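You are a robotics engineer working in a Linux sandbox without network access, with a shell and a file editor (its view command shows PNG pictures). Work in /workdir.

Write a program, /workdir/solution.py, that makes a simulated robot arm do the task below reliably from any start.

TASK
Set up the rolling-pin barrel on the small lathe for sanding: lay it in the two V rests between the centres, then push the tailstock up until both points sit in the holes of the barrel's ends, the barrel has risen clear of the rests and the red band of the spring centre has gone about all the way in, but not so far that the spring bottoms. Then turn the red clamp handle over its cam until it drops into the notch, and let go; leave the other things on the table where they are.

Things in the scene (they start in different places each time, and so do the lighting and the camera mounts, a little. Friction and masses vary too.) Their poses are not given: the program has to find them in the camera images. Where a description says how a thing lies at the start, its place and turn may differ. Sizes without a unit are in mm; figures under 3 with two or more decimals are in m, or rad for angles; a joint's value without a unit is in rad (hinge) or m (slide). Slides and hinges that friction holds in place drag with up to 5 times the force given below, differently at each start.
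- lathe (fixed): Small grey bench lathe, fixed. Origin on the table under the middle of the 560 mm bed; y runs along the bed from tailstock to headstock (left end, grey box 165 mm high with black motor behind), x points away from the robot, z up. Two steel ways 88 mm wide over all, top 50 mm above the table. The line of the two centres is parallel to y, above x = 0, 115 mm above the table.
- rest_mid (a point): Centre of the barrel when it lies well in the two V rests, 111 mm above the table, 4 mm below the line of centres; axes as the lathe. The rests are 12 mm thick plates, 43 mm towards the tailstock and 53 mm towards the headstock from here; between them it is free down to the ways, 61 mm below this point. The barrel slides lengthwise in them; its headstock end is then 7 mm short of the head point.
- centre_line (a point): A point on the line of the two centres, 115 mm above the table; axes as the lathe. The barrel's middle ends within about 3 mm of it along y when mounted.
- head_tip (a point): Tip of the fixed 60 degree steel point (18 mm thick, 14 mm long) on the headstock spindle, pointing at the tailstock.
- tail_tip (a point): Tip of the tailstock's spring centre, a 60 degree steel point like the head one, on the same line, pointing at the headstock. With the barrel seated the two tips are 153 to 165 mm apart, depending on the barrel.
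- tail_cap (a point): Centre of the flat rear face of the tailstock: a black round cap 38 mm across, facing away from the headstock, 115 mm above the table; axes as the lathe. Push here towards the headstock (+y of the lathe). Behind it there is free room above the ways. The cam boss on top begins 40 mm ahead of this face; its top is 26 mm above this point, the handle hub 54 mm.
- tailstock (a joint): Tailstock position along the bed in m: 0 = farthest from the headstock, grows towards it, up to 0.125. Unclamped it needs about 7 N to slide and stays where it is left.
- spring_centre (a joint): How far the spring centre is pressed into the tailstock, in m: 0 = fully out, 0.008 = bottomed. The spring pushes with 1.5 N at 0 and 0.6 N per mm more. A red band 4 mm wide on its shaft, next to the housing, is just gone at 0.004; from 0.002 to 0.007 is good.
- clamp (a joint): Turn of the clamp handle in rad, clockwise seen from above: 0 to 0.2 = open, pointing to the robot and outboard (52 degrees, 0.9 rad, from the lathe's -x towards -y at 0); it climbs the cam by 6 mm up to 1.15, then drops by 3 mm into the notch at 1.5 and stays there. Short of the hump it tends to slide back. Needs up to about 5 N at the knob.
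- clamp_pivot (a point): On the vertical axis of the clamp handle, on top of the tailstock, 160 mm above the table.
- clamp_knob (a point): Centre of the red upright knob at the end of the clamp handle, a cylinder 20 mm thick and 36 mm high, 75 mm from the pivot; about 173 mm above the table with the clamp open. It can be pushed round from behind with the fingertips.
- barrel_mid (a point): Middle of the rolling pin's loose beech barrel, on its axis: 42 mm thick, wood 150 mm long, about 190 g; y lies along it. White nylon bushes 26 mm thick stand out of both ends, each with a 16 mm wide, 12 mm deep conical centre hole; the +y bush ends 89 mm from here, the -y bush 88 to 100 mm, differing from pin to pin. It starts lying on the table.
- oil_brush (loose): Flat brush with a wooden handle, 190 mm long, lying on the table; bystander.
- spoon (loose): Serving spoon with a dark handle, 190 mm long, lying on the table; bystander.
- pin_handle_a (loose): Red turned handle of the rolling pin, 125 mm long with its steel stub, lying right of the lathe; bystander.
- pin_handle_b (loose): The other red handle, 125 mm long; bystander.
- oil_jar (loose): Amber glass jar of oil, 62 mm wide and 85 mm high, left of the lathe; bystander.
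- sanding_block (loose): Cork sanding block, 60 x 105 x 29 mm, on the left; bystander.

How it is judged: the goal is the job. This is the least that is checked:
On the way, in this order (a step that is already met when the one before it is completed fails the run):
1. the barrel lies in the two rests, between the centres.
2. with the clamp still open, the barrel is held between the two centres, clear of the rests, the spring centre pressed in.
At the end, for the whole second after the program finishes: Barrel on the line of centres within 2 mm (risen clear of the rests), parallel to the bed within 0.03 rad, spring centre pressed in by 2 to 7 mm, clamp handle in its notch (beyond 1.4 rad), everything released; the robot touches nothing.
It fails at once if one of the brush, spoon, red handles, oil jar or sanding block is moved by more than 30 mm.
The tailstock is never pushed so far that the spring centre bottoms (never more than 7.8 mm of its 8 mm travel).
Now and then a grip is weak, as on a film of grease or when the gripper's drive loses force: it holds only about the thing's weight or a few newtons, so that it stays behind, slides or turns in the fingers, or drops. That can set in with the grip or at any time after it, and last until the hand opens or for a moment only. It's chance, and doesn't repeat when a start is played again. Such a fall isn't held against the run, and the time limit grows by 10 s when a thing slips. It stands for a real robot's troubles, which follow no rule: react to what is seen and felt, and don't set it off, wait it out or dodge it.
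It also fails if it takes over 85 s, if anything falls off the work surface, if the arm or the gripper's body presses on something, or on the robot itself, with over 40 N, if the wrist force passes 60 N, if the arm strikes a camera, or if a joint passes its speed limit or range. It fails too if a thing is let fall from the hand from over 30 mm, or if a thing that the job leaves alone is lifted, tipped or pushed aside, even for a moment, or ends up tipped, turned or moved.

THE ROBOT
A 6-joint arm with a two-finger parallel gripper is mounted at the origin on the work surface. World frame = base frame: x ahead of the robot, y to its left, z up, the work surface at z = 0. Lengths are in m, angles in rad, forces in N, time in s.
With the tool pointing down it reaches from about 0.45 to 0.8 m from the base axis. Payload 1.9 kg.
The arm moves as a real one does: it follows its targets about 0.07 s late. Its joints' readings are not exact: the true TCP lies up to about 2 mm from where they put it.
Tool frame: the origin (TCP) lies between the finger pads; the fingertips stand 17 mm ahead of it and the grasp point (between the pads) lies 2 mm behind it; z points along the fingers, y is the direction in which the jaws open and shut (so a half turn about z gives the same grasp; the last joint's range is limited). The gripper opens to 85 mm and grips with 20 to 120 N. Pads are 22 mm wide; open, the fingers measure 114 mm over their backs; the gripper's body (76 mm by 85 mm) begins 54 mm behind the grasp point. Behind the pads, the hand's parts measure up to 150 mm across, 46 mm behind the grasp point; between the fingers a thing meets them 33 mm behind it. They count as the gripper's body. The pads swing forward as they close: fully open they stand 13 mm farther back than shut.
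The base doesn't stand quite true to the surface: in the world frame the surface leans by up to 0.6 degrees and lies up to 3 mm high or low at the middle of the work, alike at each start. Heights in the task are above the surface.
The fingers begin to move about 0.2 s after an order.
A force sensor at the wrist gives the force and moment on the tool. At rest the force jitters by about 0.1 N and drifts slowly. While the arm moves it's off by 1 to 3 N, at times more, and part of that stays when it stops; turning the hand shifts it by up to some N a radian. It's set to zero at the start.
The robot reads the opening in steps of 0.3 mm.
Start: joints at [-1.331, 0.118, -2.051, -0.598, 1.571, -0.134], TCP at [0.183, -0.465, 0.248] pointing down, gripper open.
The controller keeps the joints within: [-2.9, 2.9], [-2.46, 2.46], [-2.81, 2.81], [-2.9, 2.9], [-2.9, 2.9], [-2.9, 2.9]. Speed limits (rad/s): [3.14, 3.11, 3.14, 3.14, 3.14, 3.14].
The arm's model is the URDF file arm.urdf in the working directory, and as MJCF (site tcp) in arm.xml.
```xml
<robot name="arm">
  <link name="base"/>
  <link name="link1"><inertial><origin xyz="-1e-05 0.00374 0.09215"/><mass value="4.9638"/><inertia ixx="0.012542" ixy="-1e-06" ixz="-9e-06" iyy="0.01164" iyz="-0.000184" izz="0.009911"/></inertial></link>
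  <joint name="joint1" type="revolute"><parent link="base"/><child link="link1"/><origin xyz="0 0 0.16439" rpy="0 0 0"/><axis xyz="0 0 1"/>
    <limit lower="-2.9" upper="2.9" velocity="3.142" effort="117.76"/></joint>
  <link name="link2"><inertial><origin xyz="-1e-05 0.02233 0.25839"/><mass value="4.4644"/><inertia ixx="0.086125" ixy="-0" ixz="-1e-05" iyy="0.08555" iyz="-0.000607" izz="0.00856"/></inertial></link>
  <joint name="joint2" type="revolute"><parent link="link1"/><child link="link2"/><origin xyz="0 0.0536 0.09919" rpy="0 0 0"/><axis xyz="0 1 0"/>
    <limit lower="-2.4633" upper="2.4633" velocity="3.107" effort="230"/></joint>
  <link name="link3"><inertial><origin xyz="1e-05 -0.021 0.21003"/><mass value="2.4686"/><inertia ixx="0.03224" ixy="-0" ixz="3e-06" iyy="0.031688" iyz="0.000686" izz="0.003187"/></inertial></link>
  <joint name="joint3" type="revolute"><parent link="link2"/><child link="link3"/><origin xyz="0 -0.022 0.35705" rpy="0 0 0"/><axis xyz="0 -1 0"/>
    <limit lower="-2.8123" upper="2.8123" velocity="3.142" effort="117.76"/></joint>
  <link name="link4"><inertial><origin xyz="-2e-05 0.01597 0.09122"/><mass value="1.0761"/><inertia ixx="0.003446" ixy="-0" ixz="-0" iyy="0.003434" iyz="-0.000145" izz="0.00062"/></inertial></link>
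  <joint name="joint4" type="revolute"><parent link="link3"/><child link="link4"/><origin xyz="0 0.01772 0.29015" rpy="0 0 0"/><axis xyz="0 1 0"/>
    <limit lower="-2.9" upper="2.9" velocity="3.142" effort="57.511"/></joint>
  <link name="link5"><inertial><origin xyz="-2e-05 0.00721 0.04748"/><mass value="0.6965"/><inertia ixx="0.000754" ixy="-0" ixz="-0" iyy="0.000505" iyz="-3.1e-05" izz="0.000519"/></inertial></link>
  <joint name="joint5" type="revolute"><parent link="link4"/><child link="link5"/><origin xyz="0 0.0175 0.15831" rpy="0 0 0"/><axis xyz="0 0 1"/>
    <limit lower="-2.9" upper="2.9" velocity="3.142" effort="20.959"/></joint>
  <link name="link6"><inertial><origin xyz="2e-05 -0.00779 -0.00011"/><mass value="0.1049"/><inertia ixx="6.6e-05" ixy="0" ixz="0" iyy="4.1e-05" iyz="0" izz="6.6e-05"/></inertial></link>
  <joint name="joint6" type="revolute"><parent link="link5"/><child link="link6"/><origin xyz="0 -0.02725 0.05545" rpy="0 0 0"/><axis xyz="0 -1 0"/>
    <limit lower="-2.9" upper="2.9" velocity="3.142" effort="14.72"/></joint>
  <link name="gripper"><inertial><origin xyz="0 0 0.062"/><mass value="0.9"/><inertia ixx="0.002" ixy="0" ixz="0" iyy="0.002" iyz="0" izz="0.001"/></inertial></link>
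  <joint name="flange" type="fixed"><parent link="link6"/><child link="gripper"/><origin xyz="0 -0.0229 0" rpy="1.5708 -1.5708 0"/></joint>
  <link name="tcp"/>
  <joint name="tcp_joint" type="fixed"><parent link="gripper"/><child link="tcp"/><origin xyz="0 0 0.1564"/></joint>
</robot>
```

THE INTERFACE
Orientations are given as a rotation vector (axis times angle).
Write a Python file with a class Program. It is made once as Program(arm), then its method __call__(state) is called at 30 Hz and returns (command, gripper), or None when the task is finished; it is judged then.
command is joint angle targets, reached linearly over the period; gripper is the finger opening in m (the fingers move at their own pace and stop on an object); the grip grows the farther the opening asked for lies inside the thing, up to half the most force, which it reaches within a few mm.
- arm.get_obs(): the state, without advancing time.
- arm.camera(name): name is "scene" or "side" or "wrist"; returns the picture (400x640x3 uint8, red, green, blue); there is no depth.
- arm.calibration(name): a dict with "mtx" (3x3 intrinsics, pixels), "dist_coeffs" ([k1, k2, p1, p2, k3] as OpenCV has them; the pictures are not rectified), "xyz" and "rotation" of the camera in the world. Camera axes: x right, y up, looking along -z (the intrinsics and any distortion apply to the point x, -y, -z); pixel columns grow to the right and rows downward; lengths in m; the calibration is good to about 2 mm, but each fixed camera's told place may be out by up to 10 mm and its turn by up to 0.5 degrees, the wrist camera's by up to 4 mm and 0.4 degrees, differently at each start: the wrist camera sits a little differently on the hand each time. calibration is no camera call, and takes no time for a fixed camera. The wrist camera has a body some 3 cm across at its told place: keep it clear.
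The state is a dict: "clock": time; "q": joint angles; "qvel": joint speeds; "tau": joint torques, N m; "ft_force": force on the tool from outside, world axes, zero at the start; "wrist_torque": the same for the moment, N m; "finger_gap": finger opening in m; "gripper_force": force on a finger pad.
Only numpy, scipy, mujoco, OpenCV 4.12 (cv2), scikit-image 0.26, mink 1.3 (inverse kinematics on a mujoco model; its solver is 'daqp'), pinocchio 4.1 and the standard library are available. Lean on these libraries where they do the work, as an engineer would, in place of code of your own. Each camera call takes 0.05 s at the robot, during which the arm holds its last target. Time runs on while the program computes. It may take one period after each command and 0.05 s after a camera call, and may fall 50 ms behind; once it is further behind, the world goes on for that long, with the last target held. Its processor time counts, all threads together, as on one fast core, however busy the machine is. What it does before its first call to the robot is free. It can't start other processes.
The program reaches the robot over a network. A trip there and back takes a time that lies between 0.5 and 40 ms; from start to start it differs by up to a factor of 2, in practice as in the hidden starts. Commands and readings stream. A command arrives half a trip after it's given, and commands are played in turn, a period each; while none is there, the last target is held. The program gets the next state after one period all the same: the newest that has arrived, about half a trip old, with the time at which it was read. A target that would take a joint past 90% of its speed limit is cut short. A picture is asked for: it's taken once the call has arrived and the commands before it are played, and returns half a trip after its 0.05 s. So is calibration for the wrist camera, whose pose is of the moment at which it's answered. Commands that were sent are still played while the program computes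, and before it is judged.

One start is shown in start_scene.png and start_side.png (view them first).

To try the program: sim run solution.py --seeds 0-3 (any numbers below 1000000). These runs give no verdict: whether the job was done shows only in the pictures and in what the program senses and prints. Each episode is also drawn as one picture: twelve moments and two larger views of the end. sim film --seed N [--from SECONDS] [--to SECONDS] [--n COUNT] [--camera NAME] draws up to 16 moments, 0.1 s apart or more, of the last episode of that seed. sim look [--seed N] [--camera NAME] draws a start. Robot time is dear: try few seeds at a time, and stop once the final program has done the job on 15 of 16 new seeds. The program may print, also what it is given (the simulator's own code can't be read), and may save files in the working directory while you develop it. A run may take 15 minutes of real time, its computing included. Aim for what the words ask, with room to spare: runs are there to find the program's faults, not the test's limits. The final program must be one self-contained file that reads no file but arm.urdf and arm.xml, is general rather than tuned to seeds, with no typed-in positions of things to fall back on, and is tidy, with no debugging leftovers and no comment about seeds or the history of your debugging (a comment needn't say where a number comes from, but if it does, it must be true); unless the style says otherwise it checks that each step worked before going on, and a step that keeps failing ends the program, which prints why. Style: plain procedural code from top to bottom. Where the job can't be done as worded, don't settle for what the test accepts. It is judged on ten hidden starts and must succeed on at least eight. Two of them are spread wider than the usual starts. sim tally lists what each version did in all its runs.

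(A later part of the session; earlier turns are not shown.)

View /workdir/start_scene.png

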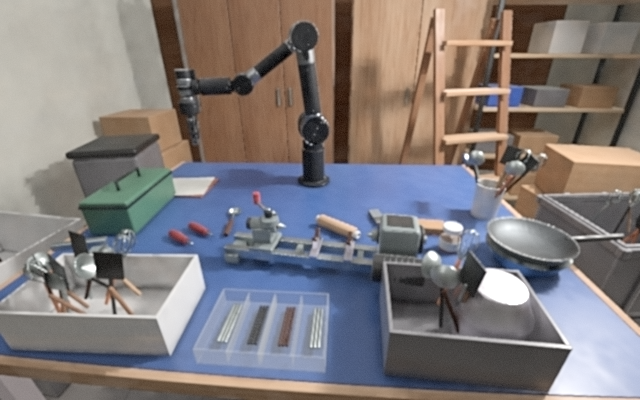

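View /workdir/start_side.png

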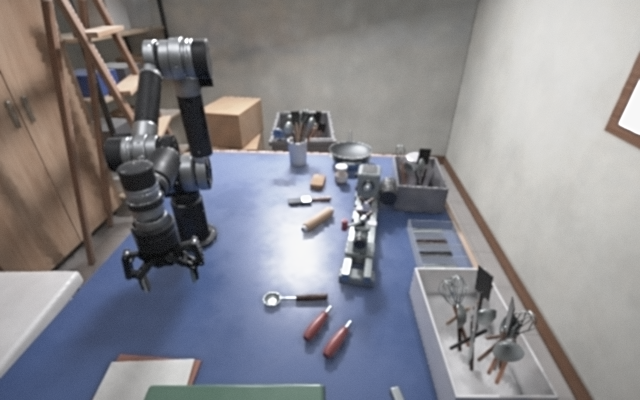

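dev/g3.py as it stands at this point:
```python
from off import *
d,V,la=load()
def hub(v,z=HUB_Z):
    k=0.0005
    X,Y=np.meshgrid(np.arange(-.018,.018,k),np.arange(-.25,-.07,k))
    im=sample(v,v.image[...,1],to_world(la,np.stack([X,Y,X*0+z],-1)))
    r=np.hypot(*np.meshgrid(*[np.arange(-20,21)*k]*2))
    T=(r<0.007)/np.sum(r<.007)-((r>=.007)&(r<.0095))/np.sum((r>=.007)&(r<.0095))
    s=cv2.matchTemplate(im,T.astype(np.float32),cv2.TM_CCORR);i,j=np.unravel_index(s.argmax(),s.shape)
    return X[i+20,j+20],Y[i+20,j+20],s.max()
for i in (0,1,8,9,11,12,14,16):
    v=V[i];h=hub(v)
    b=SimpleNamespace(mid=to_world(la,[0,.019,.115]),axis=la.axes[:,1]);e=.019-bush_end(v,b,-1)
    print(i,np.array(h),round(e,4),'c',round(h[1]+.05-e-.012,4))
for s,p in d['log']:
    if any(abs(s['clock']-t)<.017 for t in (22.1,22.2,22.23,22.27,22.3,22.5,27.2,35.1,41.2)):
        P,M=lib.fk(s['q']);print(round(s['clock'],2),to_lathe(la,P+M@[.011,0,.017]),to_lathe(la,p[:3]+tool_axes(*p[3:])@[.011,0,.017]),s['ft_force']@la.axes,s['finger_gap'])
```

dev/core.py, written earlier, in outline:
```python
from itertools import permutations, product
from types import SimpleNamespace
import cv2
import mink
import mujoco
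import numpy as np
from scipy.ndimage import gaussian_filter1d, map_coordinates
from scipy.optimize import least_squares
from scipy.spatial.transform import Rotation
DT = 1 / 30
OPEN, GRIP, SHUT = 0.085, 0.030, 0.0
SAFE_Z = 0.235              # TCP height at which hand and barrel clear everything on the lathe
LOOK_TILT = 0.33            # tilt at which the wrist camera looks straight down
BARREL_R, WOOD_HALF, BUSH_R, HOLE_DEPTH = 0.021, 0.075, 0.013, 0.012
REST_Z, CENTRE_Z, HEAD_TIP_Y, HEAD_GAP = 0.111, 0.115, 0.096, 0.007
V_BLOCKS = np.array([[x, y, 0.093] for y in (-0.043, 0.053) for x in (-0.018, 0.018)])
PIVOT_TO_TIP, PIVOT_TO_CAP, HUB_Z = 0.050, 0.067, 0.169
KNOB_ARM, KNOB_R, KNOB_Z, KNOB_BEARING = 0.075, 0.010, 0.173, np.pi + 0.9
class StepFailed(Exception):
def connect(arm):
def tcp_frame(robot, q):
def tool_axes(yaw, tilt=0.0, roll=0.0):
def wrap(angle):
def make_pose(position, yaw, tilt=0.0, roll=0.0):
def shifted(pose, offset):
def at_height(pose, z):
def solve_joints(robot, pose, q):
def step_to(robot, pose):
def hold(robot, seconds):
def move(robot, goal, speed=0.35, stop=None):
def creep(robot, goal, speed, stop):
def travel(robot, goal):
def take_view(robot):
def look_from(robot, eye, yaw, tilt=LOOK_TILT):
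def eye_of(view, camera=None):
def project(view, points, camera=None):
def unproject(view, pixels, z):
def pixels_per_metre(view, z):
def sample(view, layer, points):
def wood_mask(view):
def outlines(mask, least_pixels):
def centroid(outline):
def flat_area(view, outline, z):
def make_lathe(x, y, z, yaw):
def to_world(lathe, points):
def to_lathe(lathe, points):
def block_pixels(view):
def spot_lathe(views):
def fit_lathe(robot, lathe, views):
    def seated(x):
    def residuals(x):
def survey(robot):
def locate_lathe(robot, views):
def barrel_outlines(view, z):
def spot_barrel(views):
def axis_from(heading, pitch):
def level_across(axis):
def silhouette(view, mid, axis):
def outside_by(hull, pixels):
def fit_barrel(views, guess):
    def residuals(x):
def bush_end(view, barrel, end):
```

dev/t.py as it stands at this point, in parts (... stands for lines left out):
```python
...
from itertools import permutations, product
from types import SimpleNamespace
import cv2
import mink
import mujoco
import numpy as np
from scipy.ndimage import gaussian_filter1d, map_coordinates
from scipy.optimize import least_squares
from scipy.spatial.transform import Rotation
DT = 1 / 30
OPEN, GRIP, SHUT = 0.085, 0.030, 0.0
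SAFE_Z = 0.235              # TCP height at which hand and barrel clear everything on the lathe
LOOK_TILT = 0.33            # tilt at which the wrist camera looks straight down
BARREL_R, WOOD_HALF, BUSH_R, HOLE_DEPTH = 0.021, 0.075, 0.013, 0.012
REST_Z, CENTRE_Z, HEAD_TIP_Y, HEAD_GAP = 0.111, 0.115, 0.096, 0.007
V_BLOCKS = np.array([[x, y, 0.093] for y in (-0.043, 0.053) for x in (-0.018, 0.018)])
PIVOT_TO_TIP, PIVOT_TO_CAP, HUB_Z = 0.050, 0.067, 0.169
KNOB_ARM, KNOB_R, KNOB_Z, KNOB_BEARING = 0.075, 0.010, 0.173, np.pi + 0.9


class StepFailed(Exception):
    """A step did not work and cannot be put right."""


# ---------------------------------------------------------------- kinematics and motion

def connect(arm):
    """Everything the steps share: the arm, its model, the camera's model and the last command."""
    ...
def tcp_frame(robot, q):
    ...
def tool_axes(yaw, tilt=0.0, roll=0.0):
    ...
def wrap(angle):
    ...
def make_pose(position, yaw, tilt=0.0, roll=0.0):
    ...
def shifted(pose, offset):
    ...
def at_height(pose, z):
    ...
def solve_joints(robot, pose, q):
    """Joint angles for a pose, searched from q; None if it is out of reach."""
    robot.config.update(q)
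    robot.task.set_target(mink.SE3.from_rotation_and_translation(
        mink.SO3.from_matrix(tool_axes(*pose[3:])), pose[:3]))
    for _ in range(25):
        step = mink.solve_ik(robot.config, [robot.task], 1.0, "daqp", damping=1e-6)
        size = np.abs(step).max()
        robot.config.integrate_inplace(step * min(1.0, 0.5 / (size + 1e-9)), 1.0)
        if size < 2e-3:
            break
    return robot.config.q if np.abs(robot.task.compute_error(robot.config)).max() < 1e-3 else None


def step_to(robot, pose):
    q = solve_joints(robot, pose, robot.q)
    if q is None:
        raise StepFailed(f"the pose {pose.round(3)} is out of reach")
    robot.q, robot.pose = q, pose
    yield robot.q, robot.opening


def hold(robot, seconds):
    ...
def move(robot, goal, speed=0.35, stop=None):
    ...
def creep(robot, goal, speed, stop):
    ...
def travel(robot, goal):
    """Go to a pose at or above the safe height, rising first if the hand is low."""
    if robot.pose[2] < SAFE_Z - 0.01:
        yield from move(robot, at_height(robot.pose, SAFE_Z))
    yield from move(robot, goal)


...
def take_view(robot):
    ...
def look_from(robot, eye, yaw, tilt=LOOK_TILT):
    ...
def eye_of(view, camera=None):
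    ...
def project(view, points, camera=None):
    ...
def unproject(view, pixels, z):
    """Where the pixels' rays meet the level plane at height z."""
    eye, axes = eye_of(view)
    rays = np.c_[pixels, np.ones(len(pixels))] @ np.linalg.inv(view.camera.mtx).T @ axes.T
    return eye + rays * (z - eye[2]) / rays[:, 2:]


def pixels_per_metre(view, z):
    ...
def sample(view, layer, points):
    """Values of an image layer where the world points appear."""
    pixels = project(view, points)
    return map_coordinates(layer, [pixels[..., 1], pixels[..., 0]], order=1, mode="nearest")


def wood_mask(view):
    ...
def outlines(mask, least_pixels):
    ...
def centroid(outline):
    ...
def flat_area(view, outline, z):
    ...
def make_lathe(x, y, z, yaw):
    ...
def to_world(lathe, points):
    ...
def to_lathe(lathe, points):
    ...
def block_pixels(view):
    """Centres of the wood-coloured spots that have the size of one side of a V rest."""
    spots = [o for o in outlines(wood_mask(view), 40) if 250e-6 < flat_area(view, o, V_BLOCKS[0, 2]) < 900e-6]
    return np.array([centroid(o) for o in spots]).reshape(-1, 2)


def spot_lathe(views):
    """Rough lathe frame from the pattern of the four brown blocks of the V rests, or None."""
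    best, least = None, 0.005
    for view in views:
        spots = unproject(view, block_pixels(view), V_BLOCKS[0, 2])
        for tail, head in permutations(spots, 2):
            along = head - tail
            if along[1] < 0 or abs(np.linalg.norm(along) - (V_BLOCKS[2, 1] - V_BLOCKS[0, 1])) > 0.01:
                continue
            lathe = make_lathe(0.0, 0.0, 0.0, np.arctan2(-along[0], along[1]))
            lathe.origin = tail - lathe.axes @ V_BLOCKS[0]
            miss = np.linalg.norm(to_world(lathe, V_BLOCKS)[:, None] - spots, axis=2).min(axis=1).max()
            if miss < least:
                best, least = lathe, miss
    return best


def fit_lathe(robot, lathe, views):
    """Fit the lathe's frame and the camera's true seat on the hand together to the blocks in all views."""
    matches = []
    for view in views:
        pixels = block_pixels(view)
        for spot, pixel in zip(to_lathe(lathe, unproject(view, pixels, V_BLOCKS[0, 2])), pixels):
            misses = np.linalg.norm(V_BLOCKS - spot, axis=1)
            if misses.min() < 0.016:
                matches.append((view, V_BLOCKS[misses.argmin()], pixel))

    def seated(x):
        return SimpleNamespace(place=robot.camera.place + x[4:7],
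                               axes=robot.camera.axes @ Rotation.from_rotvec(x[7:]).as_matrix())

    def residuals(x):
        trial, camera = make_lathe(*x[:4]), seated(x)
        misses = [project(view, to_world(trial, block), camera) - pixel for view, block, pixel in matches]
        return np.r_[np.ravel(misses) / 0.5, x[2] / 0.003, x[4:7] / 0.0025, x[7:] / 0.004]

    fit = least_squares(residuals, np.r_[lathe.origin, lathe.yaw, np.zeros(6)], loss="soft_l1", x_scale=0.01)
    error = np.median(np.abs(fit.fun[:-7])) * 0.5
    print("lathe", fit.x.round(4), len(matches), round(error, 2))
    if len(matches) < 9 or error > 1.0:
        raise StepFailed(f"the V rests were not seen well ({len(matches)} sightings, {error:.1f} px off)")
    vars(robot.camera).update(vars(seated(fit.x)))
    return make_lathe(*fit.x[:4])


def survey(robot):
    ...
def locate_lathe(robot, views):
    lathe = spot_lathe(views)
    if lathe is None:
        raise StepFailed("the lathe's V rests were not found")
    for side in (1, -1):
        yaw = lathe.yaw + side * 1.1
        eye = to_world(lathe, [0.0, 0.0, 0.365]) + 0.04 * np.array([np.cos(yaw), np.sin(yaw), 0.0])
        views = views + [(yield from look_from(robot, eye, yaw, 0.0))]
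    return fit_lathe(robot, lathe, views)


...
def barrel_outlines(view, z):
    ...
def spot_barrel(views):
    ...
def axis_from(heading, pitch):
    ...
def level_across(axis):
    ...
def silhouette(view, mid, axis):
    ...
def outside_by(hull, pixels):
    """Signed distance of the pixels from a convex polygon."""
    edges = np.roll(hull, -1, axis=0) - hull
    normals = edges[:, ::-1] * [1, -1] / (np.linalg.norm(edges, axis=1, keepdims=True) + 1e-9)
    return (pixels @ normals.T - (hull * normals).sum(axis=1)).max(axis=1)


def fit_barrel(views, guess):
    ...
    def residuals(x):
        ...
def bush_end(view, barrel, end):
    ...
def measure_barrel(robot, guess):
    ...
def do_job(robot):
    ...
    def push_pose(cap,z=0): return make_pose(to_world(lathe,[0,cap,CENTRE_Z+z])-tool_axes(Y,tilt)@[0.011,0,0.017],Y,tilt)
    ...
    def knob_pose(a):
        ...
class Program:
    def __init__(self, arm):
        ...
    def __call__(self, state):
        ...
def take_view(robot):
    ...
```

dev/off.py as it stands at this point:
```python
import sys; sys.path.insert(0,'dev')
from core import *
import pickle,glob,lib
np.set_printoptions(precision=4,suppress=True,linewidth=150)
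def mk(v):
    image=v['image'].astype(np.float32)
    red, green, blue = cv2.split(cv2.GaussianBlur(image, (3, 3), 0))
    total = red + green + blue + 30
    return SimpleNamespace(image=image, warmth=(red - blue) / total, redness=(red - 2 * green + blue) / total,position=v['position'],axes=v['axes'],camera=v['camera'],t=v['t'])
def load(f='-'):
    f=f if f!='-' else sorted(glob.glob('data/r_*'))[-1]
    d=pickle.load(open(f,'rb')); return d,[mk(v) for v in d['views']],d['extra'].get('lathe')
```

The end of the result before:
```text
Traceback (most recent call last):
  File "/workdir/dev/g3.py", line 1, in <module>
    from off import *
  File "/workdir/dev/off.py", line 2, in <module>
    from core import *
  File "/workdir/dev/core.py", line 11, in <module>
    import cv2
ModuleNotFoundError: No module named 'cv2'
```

```bash
cd /workdir; python dev/g3.py
```

```text
0 [ 0.     -0.184  94.1671] -0.0838 c -0.0622
1 [ 0.0005 -0.183  95.0826] -0.0778 c -0.0672
8 [-0.0055 -0.081  70.3382] -0.0743 c 0.0313
9 [-0.0015 -0.1145 82.8584] -0.0738 c -0.0027
11 [ 0.     -0.113  60.9146] -0.071 c -0.004
12 [-0.0015 -0.112  81.9468] -0.0733 c -0.0007
14 [-0.0015 -0.11   82.9521] -0.0733 c 0.0013
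16 [-0.001  -0.1085 85.322 ] -0.0728 c 0.0023
22.11 [-0.     -0.2511  0.115 ] [ 0.    -0.249  0.115] [-0.4973 -1.931  -0.3616] 0.0
22.21 [-0.     -0.2497  0.115 ] [-0.     -0.2475  0.115 ] [-0.6028 -7.3022 -0.7704] 0.0
22.24 [ 0.     -0.2497  0.115 ] [-0.    -0.247  0.115] [-1.4437 -8.618  -2.0556] -0.0
22.27 [-0.     -0.2497  0.115 ] [-0.     -0.2465  0.115 ] [-0.5315 -9.9418 -2.0093] 0.0
22.31 [-0.     -0.2496  0.115 ] [-0.    -0.246  0.115] [ -0.3039 -10.1478  -2.4269] 0.0
22.51 [-0.0001 -0.2475  0.115 ] [ 0.    -0.243  0.115] [  0.495  -10.0912  -2.1833] 0.0
27.21 [ 0.     -0.18    0.1148] [-0.    -0.177  0.115] [  0.5019 -11.0439  -1.9297] 0.0
35.1 [ 0.0001 -0.1773  0.115 ] [-0.    -0.175  0.115] [ -1.6082 -11.1372  -0.3473] -0.0
41.21 [ 0.0001 -0.1753  0.115 ] [ 0.    -0.173  0.115] [ -2.0559 -11.4747  -0.5162] -0.0
```

```bash
cd /workdir; cat > solution.py <<'E'
"""Mount the rolling pin's barrel between the lathe's centres and clamp the tailstock.

The job is a generator of (joint targets, finger opening); do_job() at the bottom lists its steps.
A pose is (x, y, z, yaw, tilt) of the TCP. At zero angles the tool points down with its camera
towards +x, and tilt swings the fingers towards the camera's side.
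Lathe coordinates have the lathe's axes and their origin on the table under rest_mid.
"""
from itertools import permutations, product
from types import SimpleNamespace

import cv2
import mink
import mujoco
import numpy as np
from scipy.ndimage import gaussian_filter1d, map_coordinates
from scipy.optimize import least_squares
from scipy.spatial.transform import Rotation

DT = 1 / 30
JOINT_SPEED = 2.3
OPEN, AROUND, GRIP, SHUT = 0.085, 0.066, 0.030, 0.0     # finger openings
FINGER_EDGE = np.array([0.011, 0.0, 0.017])             # camera-side edge of the shut fingertips, tool frame
SAFE_Z = 0.235                                          # TCP height that clears everything on the lathe
LOOK_Z, LOOK_TILT = 0.385, 0.33                         # camera height of near views; tilt that aims it straight down
PUSH_TILT = 0.55                                        # leans the hand back from the clamp knob

BARREL_R, WOOD_HALF, BUSH_R, HEAD_END, HOLE_DEPTH = 0.021, 0.075, 0.013, 0.089, 0.012
REST_Z, CENTRE_Z, HEAD_TIP_Y = 0.111, 0.115, 0.096
V_BLOCKS = np.array([[x, y, 0.093] for y in (-0.043, 0.053) for x in (-0.018, 0.018)])
PIVOT_TO_TIP, PIVOT_TO_CAP, HUB_Z = 0.050, 0.066, 0.169
KNOB_ARM, KNOB_R, KNOB_Z, KNOB_BEARING = 0.075, 0.010, 0.173, np.pi + 0.9
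CAM_TURNS, CAM_RISES = [0.0, 1.15, 1.5], [0.0, 0.006, 0.003]
PRESS_FIRST, PRESS_GOAL = 0.002, 0.0042                 # spring travel aimed at before and after gauging it

# The lathe as boxes (low corner, high corner): bed, rests, headstock, motor, tailstock, clamp handle.
LATHE_BOXES = np.array([
    [[-0.048, -0.315, 0], [0.048, 0.250, 0.052]],
    [[-0.036, -0.049, 0], [0.036, -0.037, 0.112]], [[-0.036, 0.047, 0], [0.036, 0.059, 0.112]],
    [[-0.020, 0.096, 0], [0.020, 0.135, 0.140]], [[-0.062, 0.130, 0], [0.050, 0.255, 0.165]],
    [[0.040, 0.105, 0], [0.135, 0.250, 0.125]],
    [[-0.048, -0.275, 0], [0.048, -0.120, 0.170]], [[-0.070, -0.280, 0], [0.000, -0.180, 0.195]]])
# The hand as balls (x, y, z, radius) in the tool frame: fingers, their links, body, camera.
HAND_BALLS = np.array(
    [[0, side * y, z, r] for side in (-1, 1)
     for y, z, r in ((0.038, 0.003, 0.010), (0.040, -0.020, 0.013), (0.052, -0.048, 0.020))]
    + [[0, 0, z, 0.046] for z in (-0.095, -0.135, -0.180)] + [[0.084, 0.003, -0.126, 0.027]])


class StepFailed(Exception):
    """A step did not work and cannot be put right."""


# ---------------------------------------------------------------- kinematics and motion

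def connect(arm):
    """What all steps share: the arm, its model, the camera's model, the last state and command."""
    state = arm.get_obs()
    robot = SimpleNamespace(arm=arm, state=state, q=np.array(state["q"]), opening=OPEN)
    robot.config = mink.Configuration(mujoco.MjModel.from_xml_path("arm.xml"))
    robot.task = mink.FrameTask("tcp", "site", position_cost=1.0, orientation_cost=0.3)
    position, axes = tcp_frame(robot, robot.q)
    robot.pose = np.r_[position, np.arctan2(axes[1, 0], axes[0, 0]), 0.0]
    told = arm.calibration("wrist")
    mtx = np.array(told["mtx"])
    optical = Rotation.from_rotvec(told["rotation"]).as_matrix() @ np.diag([1.0, -1.0, -1.0])
    robot.camera = SimpleNamespace(mtx=mtx, place=axes.T @ (told["xyz"] - position), axes=axes.T @ optical)
    robot.rectify = cv2.initUndistortRectifyMap(mtx, np.array(told["dist_coeffs"]), None, mtx, (640, 400), cv2.CV_32FC1)
    return robot


def tcp_frame(robot, q):
    robot.config.update(np.array(q))
    frame = robot.config.get_transform_frame_to_world("tcp", "site")
    return frame.translation().copy(), frame.rotation().as_matrix()


def hand_point(robot, point):
    """Where a point of the hand is by the joint readings, which show how the arm gives under load."""
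    position, axes = tcp_frame(robot, robot.state["q"])
    return position + axes @ point


def tool_axes(yaw, tilt):
    return Rotation.from_euler("ZXY", [yaw, np.pi, tilt]).as_matrix()


def bearing_of(vector):
    return np.arctan2(vector[1], vector[0])


def axis_from(heading, pitch=0.0):
    return np.array([np.cos(heading) * np.cos(pitch), np.sin(heading) * np.cos(pitch), np.sin(pitch)])


def pose_with(point, at, yaw, tilt):
    """The pose that puts a point of the hand at a place, its yaw wound as the last joint needs it."""
    position = at - tool_axes(yaw, tilt) @ point
    bearing = bearing_of(position)
    return np.r_[position, bearing + (yaw - bearing + np.pi) % (2 * np.pi) - np.pi, tilt]


def at_height(pose, z):
    return np.r_[pose[:2], z, pose[3:]]


def solve_joints(robot, pose, q):
    """Joint angles for a pose, searched from q; None if it is out of reach."""
    robot.config.update(q)
    robot.task.set_target(mink.SE3.from_rotation_and_translation(
        mink.SO3.from_matrix(tool_axes(*pose[3:])), pose[:3]))
    for _ in range(20):
        step = mink.solve_ik(robot.config, [robot.task], 1.0, "daqp", damping=1e-6)
        size = np.abs(step).max()
        robot.config.integrate_inplace(step * min(1.0, 0.5 / (size + 1e-9)), 1.0)
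        if size < 2e-3:
            break
    return robot.config.q if np.abs(robot.task.compute_error(robot.config)).max() < 1e-3 else None


def reachable(robot, pose):
    bearing = bearing_of(pose)
    q = solve_joints(robot, pose, np.array([bearing, 0.5, -2.0, -1.0, np.pi / 2, np.clip(bearing - pose[3], -2.8, 2.8)]))
    return q is not None and abs(q[5]) < 2.8 and -2.7 < q[2] < -0.4


def step_to(robot, pose):
    """Command a nearby pose, over several periods if a joint would go too fast."""
    q = solve_joints(robot, pose, robot.q)
    if q is None:
        raise StepFailed(f"the pose {pose.round(3)} is out of reach")
    periods = int(np.abs(q - robot.q).max() / (JOINT_SPEED * DT)) + 1
    robot.pose = pose
    for robot.q in np.linspace(robot.q, q, periods + 1)[1:]:
        yield robot.q, robot.opening


def hold(robot, seconds):
    """Stand still; returns the wrist force at the end."""
    forces = []
    for _ in range(round(seconds / DT)):
        yield robot.q, robot.opening
        forces.append(robot.state["ft_force"])
    return np.mean(forces[-3:], axis=0)


def follow(robot, goal, shares, stop):
    start = robot.pose
    for share in shares:
        yield from step_to(robot, start + (goal - start) * share)
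        if stop is not None and stop():
            return True
    return False


def move(robot, goal, speed=0.35, stop=None):
    """Smooth straight move at a mean speed; returns True if stop() cut it short."""
    distance, turn = np.linalg.norm(goal[:3] - robot.pose[:3]), np.abs(goal[3:] - robot.pose[3:]).max()
    seconds = max(distance / speed, np.sqrt(distance / 0.4), turn / 1.25, np.sqrt(turn / 2.0), 0.2)
    phases = np.linspace(0, np.pi, int(seconds / DT) + 2)[1:]
    return (yield from follow(robot, goal, (1 - np.cos(phases)) / 2, stop))


def lower(robot, z, speed, force):
    """Go down to height z at a steady speed; returns True if something pushed back first."""
    rest = yield from hold(robot, 0.25)
    shares = np.linspace(0, 1, int(abs(robot.pose[2] - z) / speed / DT) + 2)[1:]
    return (yield from follow(robot, at_height(robot.pose, z), shares,
                              lambda: robot.state["ft_force"][2] - rest[2] > force))


def travel(robot, goal):
    """Go to a pose at or above the safe height, rising first if the hand is low."""
    if robot.pose[2] < SAFE_Z - 0.01:
        yield from move(robot, at_height(robot.pose, SAFE_Z))
    yield from move(robot, goal)


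def descend(robot, goal):
    """Come down on a pose from the safe height; returns False if the hand met something."""
    yield from travel(robot, at_height(goal, SAFE_Z))
    rest = robot.state["ft_force"]

    def bumped():
        return np.linalg.norm(robot.state["ft_force"] - rest) > 12

    return not ((yield from move(robot, at_height(goal, goal[2] + 0.04), 0.25, bumped))
                or (yield from move(robot, goal, 0.06, bumped)))


# ---------------------------------------------------------------- the wrist camera

def take_view(robot):
    """A rectified picture with the hand's frame; its warmth is > 0 on wood and red, < 0 on the blue table."""
    yield from hold(robot, 0.27)
    picture = robot.arm.camera("wrist")
    position, axes = tcp_frame(robot, robot.arm.get_obs()["q"])
    image = cv2.remap(picture, *robot.rectify, cv2.INTER_LINEAR, borderMode=cv2.BORDER_REPLICATE).astype(np.float32)
    red, green, blue = cv2.split(cv2.GaussianBlur(image, (3, 3), 0))
    total = red + green + blue + 30
    return SimpleNamespace(image=image, warmth=(red - blue) / total, redness=(red - 2 * green + blue) / total,
                           position=position, axes=axes, camera=robot.camera)


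def look_from(robot, eye, yaw, tilt=LOOK_TILT):
    """Put the camera at eye, open the fingers out of its way and take a view."""
    if robot.pose[2] < SAFE_Z - 0.01:
        yield from move(robot, at_height(robot.pose, SAFE_Z))
    robot.opening = OPEN
    yield from move(robot, pose_with(robot.camera.place, eye, yaw, tilt))
    for _ in range(30):
        if robot.state["finger_gap"] < OPEN - 0.02:
            yield from hold(robot, DT)
    return (yield from take_view(robot))


def eye_of(view, camera=None):
    camera = camera or view.camera
    return view.position + view.axes @ camera.place, view.axes @ camera.axes


def project(view, points, camera=None):
    eye, axes = eye_of(view, camera)
    rays = (points - eye) @ axes @ view.camera.mtx.T
    return rays[..., :2] / rays[..., 2:]


def unproject(view, pixels, z):
    """Where the pixels' rays meet the level plane at height z."""
    eye, axes = eye_of(view)
    rays = np.c_[pixels, np.ones(len(pixels))] @ np.linalg.inv(view.camera.mtx).T @ axes.T
    return eye + rays * (z - eye[2]) / rays[:, 2:]


def sample(view, layer, points):
    """Values of an image layer where the world points appear."""
    pixels = project(view, points)
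    return map_coordinates(layer, [pixels[..., 1], pixels[..., 0]], order=1, mode="nearest")


def wood_mask(view):
    return ((view.warmth > 0.05) & (view.redness < 0.08)).astype(np.uint8)


def outlines(mask, least_pixels):
    contours = cv2.findContours(mask, cv2.RETR_EXTERNAL, cv2.CHAIN_APPROX_NONE)[0]
    return [c[:, 0].astype(np.float32) for c in contours if cv2.contourArea(c) > least_pixels]


def survey(robot, radius, bearings):
    """Overlapping views of the table from high above."""
    views = []
    for bearing in bearings:
        views.append((yield from look_from(robot, radius * axis_from(bearing) + [0, 0, 0.6], bearing / 2, 0.25)))
    return views


# ---------------------------------------------------------------- finding the lathe

def make_lathe(x, y, z, yaw):
    return SimpleNamespace(origin=np.array([x, y, z]), yaw=yaw, axes=Rotation.from_euler("z", yaw).as_matrix())


def to_world(lathe, points):
    return lathe.origin + np.asarray(points) @ lathe.axes.T


def to_lathe(lathe, points):
    return (points - lathe.origin) @ lathe.axes


def block_pixels(view):
    """Centres of the wood-coloured spots that have the size of one side of a V rest."""
    centres = []
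    for outline in outlines(wood_mask(view), 40):
        flat = unproject(view, outline, V_BLOCKS[0, 2])[:, :2].astype(np.float32)
        if 220e-6 < cv2.contourArea(flat) < 900e-6:
            moments = cv2.moments(outline)
            centres.append([moments["m10"] / moments["m00"], moments["m01"] / moments["m00"]])
    return np.array(centres).reshape(-1, 2)


def spot_lathe(views):
    """Rough lathe frame from the pattern of the four brown blocks of the V rests, or None."""
    best, least = None, 0.006
    for view in views:
        spots = unproject(view, block_pixels(view), V_BLOCKS[0, 2])
        for tail, head in permutations(spots, 2):
            along = head - tail
            if along[1] < 0 or abs(np.linalg.norm(along) - (V_BLOCKS[2, 1] - V_BLOCKS[0, 1])) > 0.01:
                continue
            lathe = make_lathe(0.0, 0.0, 0.0, bearing_of(along) - np.pi / 2)
            lathe.origin = tail - lathe.axes @ V_BLOCKS[0]
            miss = np.linalg.norm(to_world(lathe, V_BLOCKS)[:, None] - spots, axis=2).min(axis=1).max()
            if miss < least:
                best, least = lathe, miss
    return best


def fit_lathe(camera, lathe, views):
    """Fit the lathe's frame to the blocks in all views, and with it correct the camera's seat on the hand."""
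    matches = []
    for view in views:
        pixels = block_pixels(view)
        for spot, pixel in zip(to_lathe(lathe, unproject(view, pixels, V_BLOCKS[0, 2])), pixels):
            misses = np.linalg.norm(V_BLOCKS - spot, axis=1)
            if misses.min() < 0.016:
                matches.append((view, V_BLOCKS[misses.argmin()], pixel))

    def seat(x):
        return SimpleNamespace(place=camera.place + x[4:7], axes=camera.axes @ Rotation.from_rotvec(x[7:]).as_matrix())

    def residuals(x):
        trial, seated = make_lathe(*x[:4]), seat(x)
        misses = [project(view, to_world(trial, block), seated) - pixel for view, block, pixel in matches]
        return np.r_[np.ravel(misses) / 0.5, x[2] / 0.003, x[4:7] / 0.0025, x[7:] / 0.004]

    fit = least_squares(residuals, np.r_[lathe.origin, lathe.yaw, np.zeros(6)], loss="soft_l1", x_scale=0.01)
    error = np.median(np.abs(fit.fun[:-7])) * 0.5
    if len(matches) < 9 or error > 1.0:
        raise StepFailed(f"the V rests were not seen well ({len(matches)} sightings, {error:.1f} px off)")
    seated = seat(fit.x)
    camera.place, camera.axes = seated.place, seated.axes
    return make_lathe(*fit.x[:4])


def find_lathe(robot, views):
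    """The lathe's frame, from the survey and two near views with the hand turned opposite ways."""
    lathe = spot_lathe(views) or spot_lathe((yield from survey(robot, 0.66, (0.3, 0.0, -0.2))))
    if lathe is None:
        raise StepFailed("the lathe's V rests were not found")
    near = []
    for yaw in lathe.yaw + np.array([1.1, -1.1]):
        near.append((yield from look_from(robot, to_world(lathe, [0, 0, 0.365]) + 0.04 * axis_from(yaw), yaw, 0.0)))
    return fit_lathe(robot.camera, lathe, views + near)


# ---------------------------------------------------------------- finding the barrel

def barrel_outlines(view, z):
    """Outlines of the wood-coloured shapes that are nearly as thick as the barrel, without thinner ones."""
    radius = 0.014 * view.camera.mtx[0, 0] / (eye_of(view)[0][2] - z)
    wood = cv2.morphologyEx(wood_mask(view), cv2.MORPH_CLOSE, np.ones((3, 3), np.uint8))
    core = (cv2.distanceTransform(wood, cv2.DIST_L2, 5) > radius).astype(np.uint8)
    return outlines(wood & (cv2.distanceTransform(1 - core, cv2.DIST_L2, 5) < 1.3 * radius), 4 * radius ** 2)


def spot_barrel(views):
    """Rough middle and axis of the shape most like the barrel, on the table or on the lathe; or None."""
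    best, least = None, 0.35
    for view in views:
        for outline, z in product(barrel_outlines(view, BARREL_R), (BARREL_R, 0.09)):
            flat = unproject(view, outline, z)[:, :2].astype(np.float32)
            centre, sides, degrees = cv2.minAreaRect(flat * 1000)
            miss = abs(np.log(max(sides) / 153)) + abs(np.log(min(sides) / 43))
            if miss < least:
                axis = axis_from(np.radians(degrees + 90 * (sides[1] > sides[0])))
                best, least = SimpleNamespace(mid=np.r_[np.array(centre) / 1000, z], axis=axis), miss
    return best


def ring(axis, turns):
    """Unit vectors square to an axis, turned by the given angles from the uppermost one."""
    across = axis_from(bearing_of(axis) + np.pi / 2)
    return np.outer(np.sin(turns), across) + np.outer(np.cos(turns), np.cross(axis, across))


def silhouette(view, mid, axis):
    """The picture of the chamfered wooden cylinder, as a convex polygon."""
    circle = ring(axis, np.linspace(0, 2 * np.pi, 24, endpoint=False))
    rims = [mid + end * axis * (WOOD_HALF - inset) + circle * (BARREL_R - chamfer)
            for end in (-1, 1) for inset, chamfer in ((0.0, 0.002), (0.002, 0.0))]
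    pixels = project(view, np.concatenate(rims))
    return pixels[cv2.convexHull(pixels.astype(np.float32), returnPoints=False)[:, 0]]


def outside_by(hull, pixels):
    """Signed distance of the pixels from a convex polygon."""
    edges = np.roll(hull, -1, axis=0) - hull
    normals = edges[:, ::-1] * [1, -1] / (np.linalg.norm(edges, axis=1, keepdims=True) + 1e-9)
    return (pixels @ normals.T - (hull * normals).sum(axis=1)).max(axis=1)


def fit_barrel(views, guess):
    """Fit the wooden cylinder to its outlines in the views; None if they do not bear it out."""
    seen = []
    for view in views:
        hull = silhouette(view, guess.mid, guess.axis)
        shapes = [shape[::4] for shape in barrel_outlines(view, guess.mid[2])]
        overlaps = [np.sum(outside_by(hull, shape) < 15) for shape in shapes]
        if max(overlaps, default=0) < 10:
            return None
        shape = shapes[np.argmax(overlaps)]
        seen.append((view, shape[np.all((shape > 4) & (shape < np.array(view.warmth.shape[::-1]) - 5), axis=1)]))
    x = start = np.r_[guess.mid, bearing_of(guess.axis), np.arcsin(guess.axis[2])]

    def residuals(x):
        misses = [outside_by(silhouette(view, x[:3], axis_from(*x[3:])), shape) + 0.7 for view, shape in seen]
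        return np.r_[np.concatenate(misses), (x - start) / [0.02, 0.02, 0.02, 0.3, 0.1]]

    for scale in (8.0, 1.2):
        x = least_squares(residuals, x, loss="cauchy", f_scale=scale, x_scale=[1, 1, 1, 15, 15], max_nfev=15).x
    if np.mean(np.abs(residuals(x)[:-5]) < 2.5) < 0.6:
        return None
    return SimpleNamespace(mid=x[:3], axis=axis_from(*x[3:]))


def bush_end(view, mid, outwards):
    """How far the white bush reaches from the barrel's middle in one direction of its axis."""
    reach = np.arange(0.081, 0.108, 0.00025)
    points = mid + BUSH_R * ring(outwards, np.linspace(-0.7, 0.7, 9))[:, None] + np.outer(reach, outwards)
    fall = -gaussian_filter1d(sample(view, view.image[..., 0], points).mean(axis=0), 2, order=1)
    plausible = (reach > 0.085) & (reach < 0.103)
    return reach[plausible][fall[plausible].argmax()]


def measure_barrel(robot, guess):
    """The barrel's pose from two near views, its axis pointing to the shorter bush; or None."""
    bearing, radius = bearing_of(guess.mid), np.clip(np.linalg.norm(guess.mid[:2]), 0.42, 0.78)
    views = []
    for aside in (0.07, 0.0):
        eye = (radius + aside) * axis_from(bearing) + [0, 0, max(LOOK_Z, guess.mid[2] + 0.33)]
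        views.append((yield from look_from(robot, eye, bearing, LOOK_TILT - 3 * aside)))
    barrel = fit_barrel(views, guess)
    if barrel is None:
        return None
    ahead, behind = (bush_end(views[1], barrel.mid, end * barrel.axis) for end in (1, -1))
    return SimpleNamespace(mid=barrel.mid, axis=barrel.axis if ahead < behind else -barrel.axis,
                           ends=sorted((ahead, behind)), view=views[1])


def find_barrel(robot, views):
    """The barrel wherever it lies: from the views given, or else from fresh ones."""
    for search in (None, (0.59, (0.05, -0.36, 0.46)), (0.50, (0.7, 0.25, -0.15, -0.6)), (0.68, (-0.3, 0.0, 0.3))):
        if search is not None:
            views = yield from survey(robot, *search)
        guess = spot_barrel(views)
        if guess is not None:
            barrel = yield from measure_barrel(robot, guess)
            if barrel is not None:
                return barrel
    raise StepFailed("the barrel was not found")


# ---------------------------------------------------------------- laying the barrel in the rests

def clearance(lathe, pose, balls):
    """Least distance between the lathe and balls that move with the hand."""
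    centres = to_lathe(lathe, pose[:3] + balls[:, :3] @ tool_axes(*pose[3:]).T)[:, None]
    beyond = np.maximum(LATHE_BOXES[:, 0] - centres, centres - LATHE_BOXES[:, 1])
    distances = np.linalg.norm(beyond.clip(0), axis=2) + beyond.max(axis=2).clip(None, 0)
    return (distances - balls[:, 3:]).min()


def clutter_beside(barrel, centre):
    """Share of the ground that is not bare table where the fingers come down beside the barrel."""
    across = axis_from(bearing_of(barrel.axis) + np.pi / 2)
    spots = [centre + along * barrel.axis + side * aside * across - [0, 0, 0.01] for along, side, aside
             in product(np.linspace(-0.014, 0.014, 5), (-1, 1), np.linspace(0.030, 0.050, 4))]
    return np.mean(sample(barrel.view, barrel.view.warmth, np.array(spots)) > -0.02)


def plan_grasp(robot, lathe, barrel):
    """The plainest grasp across the barrel that keeps clear of the lathe and of other things."""
    options = []
    for facing, lean, shift in product((1, -1), (0.0, 0.3), (0.0, -0.01, 0.01, -0.02, 0.02)):
        ahead = facing * barrel.axis
        centre = barrel.mid + shift * ahead
        pose = pose_with(np.array([0, 0, 0.002]), centre, bearing_of(ahead), np.arcsin(ahead[2]) + lean)
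        room = clearance(lathe, pose, HAND_BALLS)
        cost = (300 * max(0.0, 0.02 - room) + 10 * clutter_beside(barrel, centre) + 2 * lean + 30 * abs(shift)
                + 0.1 * abs(pose[3] - robot.pose[3]))
        if room > -0.002:
            options.append((cost, pose))
    for _, pose in sorted(options, key=lambda option: option[0]):
        if reachable(robot, pose) and reachable(robot, at_height(pose, SAFE_Z)):
            return pose
    raise StepFailed("the barrel lies where the hand cannot get round it")


def in_hand(pose, barrel):
    axes = tool_axes(*pose[3:])
    return SimpleNamespace(mid=(barrel.mid - pose[:3]) @ axes, axis=barrel.axis @ axes)


def laying_pose(lathe, held):
    """The pose in which the held barrel lies in the rests, its shorter bush towards the headstock."""
    facing = np.sign(held.axis[0])
    tilt = np.arctan(held.axis[2] / held.axis[0])
    return pose_with(held.mid * [1, 0, 1], to_world(lathe, [0, 0, REST_Z]), lathe.yaw + facing * np.pi / 2, tilt)


def carrying_height(lathe, held, start, goal):
    """The lowest height at which hand and barrel pass over the lathe's parts on their way."""
    barrel_balls = [np.r_[held.mid + along * held.axis, BARREL_R] for along in np.linspace(-0.08, 0.08, 9)]
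    balls = np.vstack([HAND_BALLS, barrel_balls])
    for z in np.arange(goal[2] + 0.045, SAFE_Z, 0.02):
        if all(clearance(lathe, at_height(pose, z), balls) > 0.018 for pose in np.linspace(start, goal, 20)):
            return z
    return SAFE_Z


def grip_lost(robot):
    return not 0.035 < robot.state["finger_gap"] < 0.047


def let_go(robot):
    robot.opening = AROUND
    yield from hold(robot, 0.6)


def set_down(robot, z):
    """Lower the held barrel until it touches, at about TCP height z, and let go of it."""
    yield from move(robot, at_height(robot.pose, z + 0.007), 0.08)
    yield from lower(robot, z - 0.006, 0.008, 2.5)
    yield from let_go(robot)


def put_back(robot, grasp):
    """Return a barrel that is badly held to where it was picked up."""
    yield from move(robot, at_height(robot.pose, SAFE_Z), 0.2)
    yield from move(robot, at_height(grasp, SAFE_Z), 0.25)
    yield from move(robot, at_height(grasp, grasp[2] + 0.09), 0.2)
    yield from lower(robot, grasp[2], 0.03, 4.0)
    yield from let_go(robot)


def carry_to_rests(robot, lathe, barrel):
    """One try at taking the barrel to the rests. Returns what went wrong, or None."""
    grasp = plan_grasp(robot, lathe, barrel)
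    robot.opening = AROUND
    if not (yield from descend(robot, grasp)):
        return "the fingers met something on their way down"
    yield from hold(robot, 0.1)
    robot.opening = GRIP
    yield from hold(robot, 0.8)
    if grip_lost(robot) or robot.state["gripper_force"] < 15:
        yield from let_go(robot)
        return "the fingers did not get a firm grip"

    held = in_hand(grasp, barrel)
    goal = laying_pose(lathe, held)
    z = carrying_height(lathe, held, grasp, goal)
    for waypoint in (at_height(grasp, z), at_height(goal, z), at_height(goal, goal[2] + 0.045)):
        if (yield from move(robot, waypoint, 0.25, lambda: grip_lost(robot))):
            yield from let_go(robot)
            return "the barrel slipped out of the fingers"

    view = yield from take_view(robot)
    axes = tool_axes(*robot.pose[3:])
    seen = fit_barrel([view], SimpleNamespace(mid=robot.pose[:3] + axes @ held.mid, axis=axes @ held.axis))
    if grip_lost(robot):
        yield from let_go(robot)
        return "the barrel slipped out of the fingers"
    now = seen and in_hand(robot.pose, seen)
    if now is None or np.linalg.norm(now.mid - held.mid) > 0.018 or np.linalg.norm(now.axis - held.axis) > 0.3:
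        yield from put_back(robot, grasp)
        return "the barrel moved too far in the fingers"
    if np.linalg.norm(now.mid - held.mid) > 0.004 or np.linalg.norm(now.axis - held.axis) > 0.08:
        print("the barrel has moved in the fingers; allowing for it")
        goal = laying_pose(lathe, now)
        yield from move(robot, at_height(goal, goal[2] + 0.045))
    yield from set_down(robot, goal[2])
    return None


def lies_between_centres(lathe, barrel, y_range, z):
    if barrel is None:
        return False
    mid, axis = to_lathe(lathe, barrel.mid), barrel.axis @ lathe.axes
    return (abs(mid[0]) < 0.004 and y_range[0] < mid[1] < y_range[1] and abs(mid[2] - z) < 0.007
            and abs(axis[0]) < 0.035 and abs(axis[2]) < 0.09)


def lay_barrel(robot, lathe, views):
    """Get the barrel into the rests and see that it lies there; returns its length over the bushes."""
    barrel = yield from find_barrel(robot, views)
    length = sum(barrel.ends)
    print(f"barrel at {barrel.mid.round(3)}, bushes reach {np.round(barrel.ends, 4)}")
    for _ in range(4):
        trouble = yield from carry_to_rests(robot, lathe, barrel)
        if trouble is None:
            view = yield from look_from(robot, to_world(lathe, [0, 0, LOOK_Z]), lathe.yaw)
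            laid = fit_barrel([view], SimpleNamespace(mid=to_world(lathe, [0, 0, REST_Z]), axis=lathe.axes[:, 1]))
            if lies_between_centres(lathe, laid, (-0.007, 0.006), REST_Z):
                print(f"barrel lies in the rests at {to_lathe(lathe, laid.mid).round(4)}")
                return length
            trouble = "the barrel does not lie well in the rests"
        print(trouble)
        bearing = bearing_of(robot.pose)
        views = yield from survey(robot, np.clip(np.linalg.norm(robot.pose[:2]), 0.52, 0.62), [bearing])
        barrel = yield from find_barrel(robot, views)
    raise StepFailed(f"the barrel could not be laid in the rests: {trouble}")


# ---------------------------------------------------------------- the tailstock and its clamp

def knob_place(pivot_y, turn):
    """Centre of the clamp knob in lathe coordinates."""
    return [0, pivot_y, KNOB_Z + np.interp(turn, CAM_TURNS, CAM_RISES)] + KNOB_ARM * axis_from(KNOB_BEARING - turn)


def spot_contrast(view, layer, centres, inner, outer):
    """For each centre, how much a layer is higher on the inner circles round it than on the outer ones."""
    circle = np.array([axis_from(turn) for turn in np.linspace(0, 2 * np.pi, 16, endpoint=False)])
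    within, around = (sample(view, layer, centres[:, None] + np.concatenate([r * circle for r in radii])).mean(axis=1)
                      for radii in (inner, outer))
    return within - around


def inspect_tailstock(robot, lathe, near_y, span):
    """Look down on the tailstock: the place of the clamp's pivot, and the handle's turn."""
    view = yield from look_from(robot, to_world(lathe, [-0.04, near_y + 0.02, LOOK_Z]), lathe.yaw)
    places = np.array(list(product(np.arange(-0.004, 0.0045, 0.001), near_y + np.arange(-span, span, 0.0004), [HUB_Z])))
    hub = spot_contrast(view, view.image[..., 1], to_world(lathe, places), (0.003, 0.005, 0.006), (0.008, 0.009, 0.010))
    if hub.max() < 20:
        raise StepFailed("the clamp's hub was not found on the tailstock")
    pivot_y = places[hub.argmax(), 1]
    turns = np.arange(-0.1, 1.7, 0.01)
    knobs = to_world(lathe, [knob_place(pivot_y, turn) for turn in turns])
    knob = spot_contrast(view, view.redness, knobs, (0.004, 0.007, 0.009), (0.012, 0.014))
    if knob.max() < 0.04:
        raise StepFailed("the red clamp knob was not found")
    return SimpleNamespace(view=view, pivot_y=pivot_y, turn=turns[knob.argmax()])


def inspect_seating(robot, lathe, pivot_y):
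    """As inspect_tailstock, and how far the spring is pressed in, from the gap between hub and bush."""
    seen = yield from inspect_tailstock(robot, lathe, pivot_y, 0.012)
    seated_y = HEAD_TIP_Y + HOLE_DEPTH - HEAD_END
    barrel = fit_barrel([seen.view], SimpleNamespace(mid=to_world(lathe, [0, seated_y, CENTRE_Z]), axis=lathe.axes[:, 1]))
    if not lies_between_centres(lathe, barrel, (-0.007, seated_y + 0.005), CENTRE_Z):
        raise StepFailed("the barrel is not between the centres")
    mid_y = to_lathe(lathe, barrel.mid)[1]
    end_y = mid_y - bush_end(seen.view, to_world(lathe, [0, mid_y, CENTRE_Z]), -lathe.axes[:, 1])
    seen.pressed = seen.pivot_y + PIVOT_TO_TIP - (end_y + HOLE_DEPTH)
    seen.mounted = abs(mid_y - seated_y) < 0.004
    print(f"spring pressed in {seen.pressed * 1000:.1f} mm, handle at {seen.turn:.2f} rad, "
          f"barrel's middle {(mid_y - seated_y) * 1000:+.1f} mm from its seat")
    return seen


def push_tailstock(robot, lathe, cap_y, goal_y):
    """Push the cap from cap_y to goal_y, going by the joint readings; returns where the fingertips got to."""
    def pose_at(y):
        return pose_with(FINGER_EDGE, to_world(lathe, [0, y, CENTRE_Z]), lathe.yaw + np.pi / 2, PUSH_TILT)

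    robot.opening = SHUT
    y = cap_y - 0.012
    if not (yield from descend(robot, pose_at(y))):
        raise StepFailed("there is no room behind the tailstock")
    rest = yield from hold(robot, 0.2)
    while (left := goal_y - to_lathe(lathe, hand_point(robot, FINGER_EDGE))[1]) > 0.0003:
        if np.linalg.norm(robot.state["ft_force"] - rest) > 50 or y > goal_y + 0.025:
            yield from move(robot, pose_at(goal_y - left - 0.01))
            raise StepFailed("the tailstock will not move")
        y += np.clip(2.0 * left, 0.003, 0.025) * DT
        yield from step_to(robot, pose_at(y))
    yield from move(robot, pose_at(goal_y - 0.012))
    return goal_y - left


def seat_barrel(robot, lathe, length):
    """Push the tailstock up short of the goal, then gauge the spring's travel and make up the rest."""
    seen = yield from inspect_tailstock(robot, lathe, -0.17, 0.05)
    cap_y = seen.pivot_y - PIVOT_TO_CAP
    touching_y = HEAD_TIP_Y - (length - 2 * HOLE_DEPTH) - PIVOT_TO_TIP - PIVOT_TO_CAP
    goal_y = touching_y + PRESS_FIRST
    for _ in range(4):
        cap_y = yield from push_tailstock(robot, lathe, cap_y, goal_y)
        seen = yield from inspect_seating(robot, lathe, cap_y + PIVOT_TO_CAP)
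        if seen.pressed > 0.007:
            raise StepFailed("the spring centre is pressed in too far")
        if seen.mounted and seen.pressed > PRESS_GOAL - 0.0007:
            return seen
        goal_y = cap_y + np.clip(PRESS_GOAL - seen.pressed, 0.0005, 0.004)
    raise StepFailed("the barrel could not be seated on the centres")


def turn_handle(robot, lathe, pivot_y, turn):
    """Push the knob round from behind with the side of the shut fingers, rising with it on the cam."""
    contact = np.array([-FINGER_EDGE[0] - KNOB_R, 0.0, 0.011])

    def pose_at(turn):
        return pose_with(contact, to_world(lathe, knob_place(pivot_y, turn)), lathe.yaw + KNOB_BEARING - turn + np.pi / 2, 0.0)

    robot.opening = SHUT
    turn -= 0.13
    if not (yield from descend(robot, pose_at(turn))):
        raise StepFailed("there is no room behind the clamp knob")
    rest = yield from hold(robot, 0.2)
    while turn < CAM_TURNS[-1] + 0.15:
        arm = to_lathe(lathe, hand_point(robot, contact)) - [0, pivot_y, 0]
        left = CAM_TURNS[-1] - (KNOB_BEARING - bearing_of(arm) % (2 * np.pi))
        if left < 0.02 or np.linalg.norm(robot.state["ft_force"] - rest) > (12 if left < 0.08 else 40):
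            break
        turn += np.clip(2.0 * left, 0.1, 0.45) * DT
        yield from step_to(robot, pose_at(turn))
    yield from move(robot, pose_at(turn - 0.15))


def close_clamp(robot, lathe, seen):
    """Turn the handle until it is seen to stay in its notch; returns that last inspection."""
    for _ in range(3):
        yield from turn_handle(robot, lathe, seen.pivot_y, seen.turn)
        seen = yield from inspect_seating(robot, lathe, seen.pivot_y)
        if seen.turn > 1.43:
            return seen
    raise StepFailed("the clamp handle does not stay in its notch")


# ---------------------------------------------------------------- the job

def do_job(robot):
    try:
        views = yield from survey(robot, 0.59, (-0.36, 0.05, 0.46))
        lathe = yield from find_lathe(robot, views)
        print(f"rests at {lathe.origin.round(3)}, lathe turned {lathe.yaw:.3f} rad")
        length = yield from lay_barrel(robot, lathe, views)
        seen = yield from seat_barrel(robot, lathe, length)
        seen = yield from close_clamp(robot, lathe, seen)
        if not (seen.mounted and 0.002 < seen.pressed < 0.007):
            raise StepFailed("the barrel is not held properly after clamping")
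        print("done: the barrel is mounted and the tailstock clamped")
    except StepFailed as failure:
        print(f"stopped: {failure}")


class Program:
    def __init__(self, arm):
        self.robot = connect(arm)
        self.steps = do_job(self.robot)

    def __call__(self, state):
        self.robot.state = state
        return next(self.steps, None)
E
cat > dev/rec.py <<'E'

VIEWS=[];EXTRA={}
_print=print
def print(*a): _print('%.1f'%EXTRA['robot'].state['clock'] if 'robot' in EXTRA else '',*a)
class Program:
    def __init__(self, arm):
        self.robot = EXTRA['robot'] = connect(arm); self.steps = do_job(self.robot); self.log=[]
    def __call__(self, state):
        self.robot.state = state
        out=None
        try: out=next(self.steps,None)
        except Exception:
            import traceback; print(traceback.format_exc())
        self.log.append((state,self.robot.pose.copy()))
        if out is None:
            import pickle,time,os
            name='data/r_%d_%d.pkl'%(int(time.time()*10),int(abs(EXTRA['lathe'].origin[1])*1e4) if 'lathe' in EXTRA else 0); print(name); EXTRA.pop('robot')
            pickle.dump(dict(log=self.log,views=VIEWS,extra=EXTRA),open(name,'wb'))
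        return out
_tv=take_view
def take_view(robot):
    v=yield from _tv(robot)
    VIEWS.append(dict(image=v.image.astype(np.uint8),position=v.position,axes=v.axes,camera=v.camera,t=robot.state['clock']))
    return v
_fl=find_lathe
def find_lathe(robot,views):
    EXTRA['lathe']=yield from _fl(robot,views); return EXTRA['lathe']
_pt=push_tailstock
def push_tailstock(robot,lathe,a,b):
    r=yield from _pt(robot,lathe,a,b); print('  push',round(a,4),round(b,4),round(r,4)); return r
E
cat > dev/band.py <<'E'
_is=inspect_seating
def inspect_seating(robot,lathe,p):
    s=yield from _is(robot,lathe,p)
    yield from look_from(robot,to_world(lathe,[0.17,s.pivot_y+0.06,0.315]),lathe.yaw,-0.35)
    yield from move(robot,at_height(robot.pose,SAFE_Z))
    return s
E
sed -i 's/from core import \*/sys.path.insert(0,".")\nfrom solution import */' dev/off.py dev/plot.py
cat solution.py dev/rec.py dev/band.py > dev/t.py; sim run dev/t.py --seeds 1-2
```

```text
seed 1: ran (8.16 s)
  peaks (forces smoothed over 0.04 s; joint_speed as a share of its limit): {'wrist_N': 1.92, 'joint_speed': 0.31}
  printed:
    6.8 stopped: the lathe's V rests were not found
    6.8 data/r_17992184642_0.pkl
seed 2: ran (54.25 s)
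  peaks (forces smoothed over 0.04 s; joint_speed as a share of its limit): {'wrist_N': 16.14, 'joint_speed': 0.73}
  printed:
    7.5 rests at [ 0.634 -0.014  0.001], lathe turned -0.123 rad
    9.6 barrel at [ 0.477 -0.266  0.018], bushes reach [0.0895 0.0938]
    21.5 barrel lies in the rests at [-0.      0.0003  0.1095]
    29.8   push -0.2452 -0.1773 -0.1775
    32.1 spring pressed in 0.6 mm, handle at 0.13 rad, barrel's middle +2.9 mm from its seat
    39.1   push -0.1775 -0.174 -0.1742
    41.5 spring pressed in 5.0 mm, handle at 0.13 rad, barrel's middle +2.9 mm from its seat
    51.2 spring pressed in 4.2 mm, handle at 1.49 rad, barrel's middle +2.1 mm from its seat
    52.9 done: the barrel is mounted and the tailstock clamped
    52.9 data/r_17992185218_137.pkl
seed 1 drawn, picture: /workdir/pics/film_6_1.png
seed 2 drawn, picture: /workdir/pics/film_6_2.png
2 run
```

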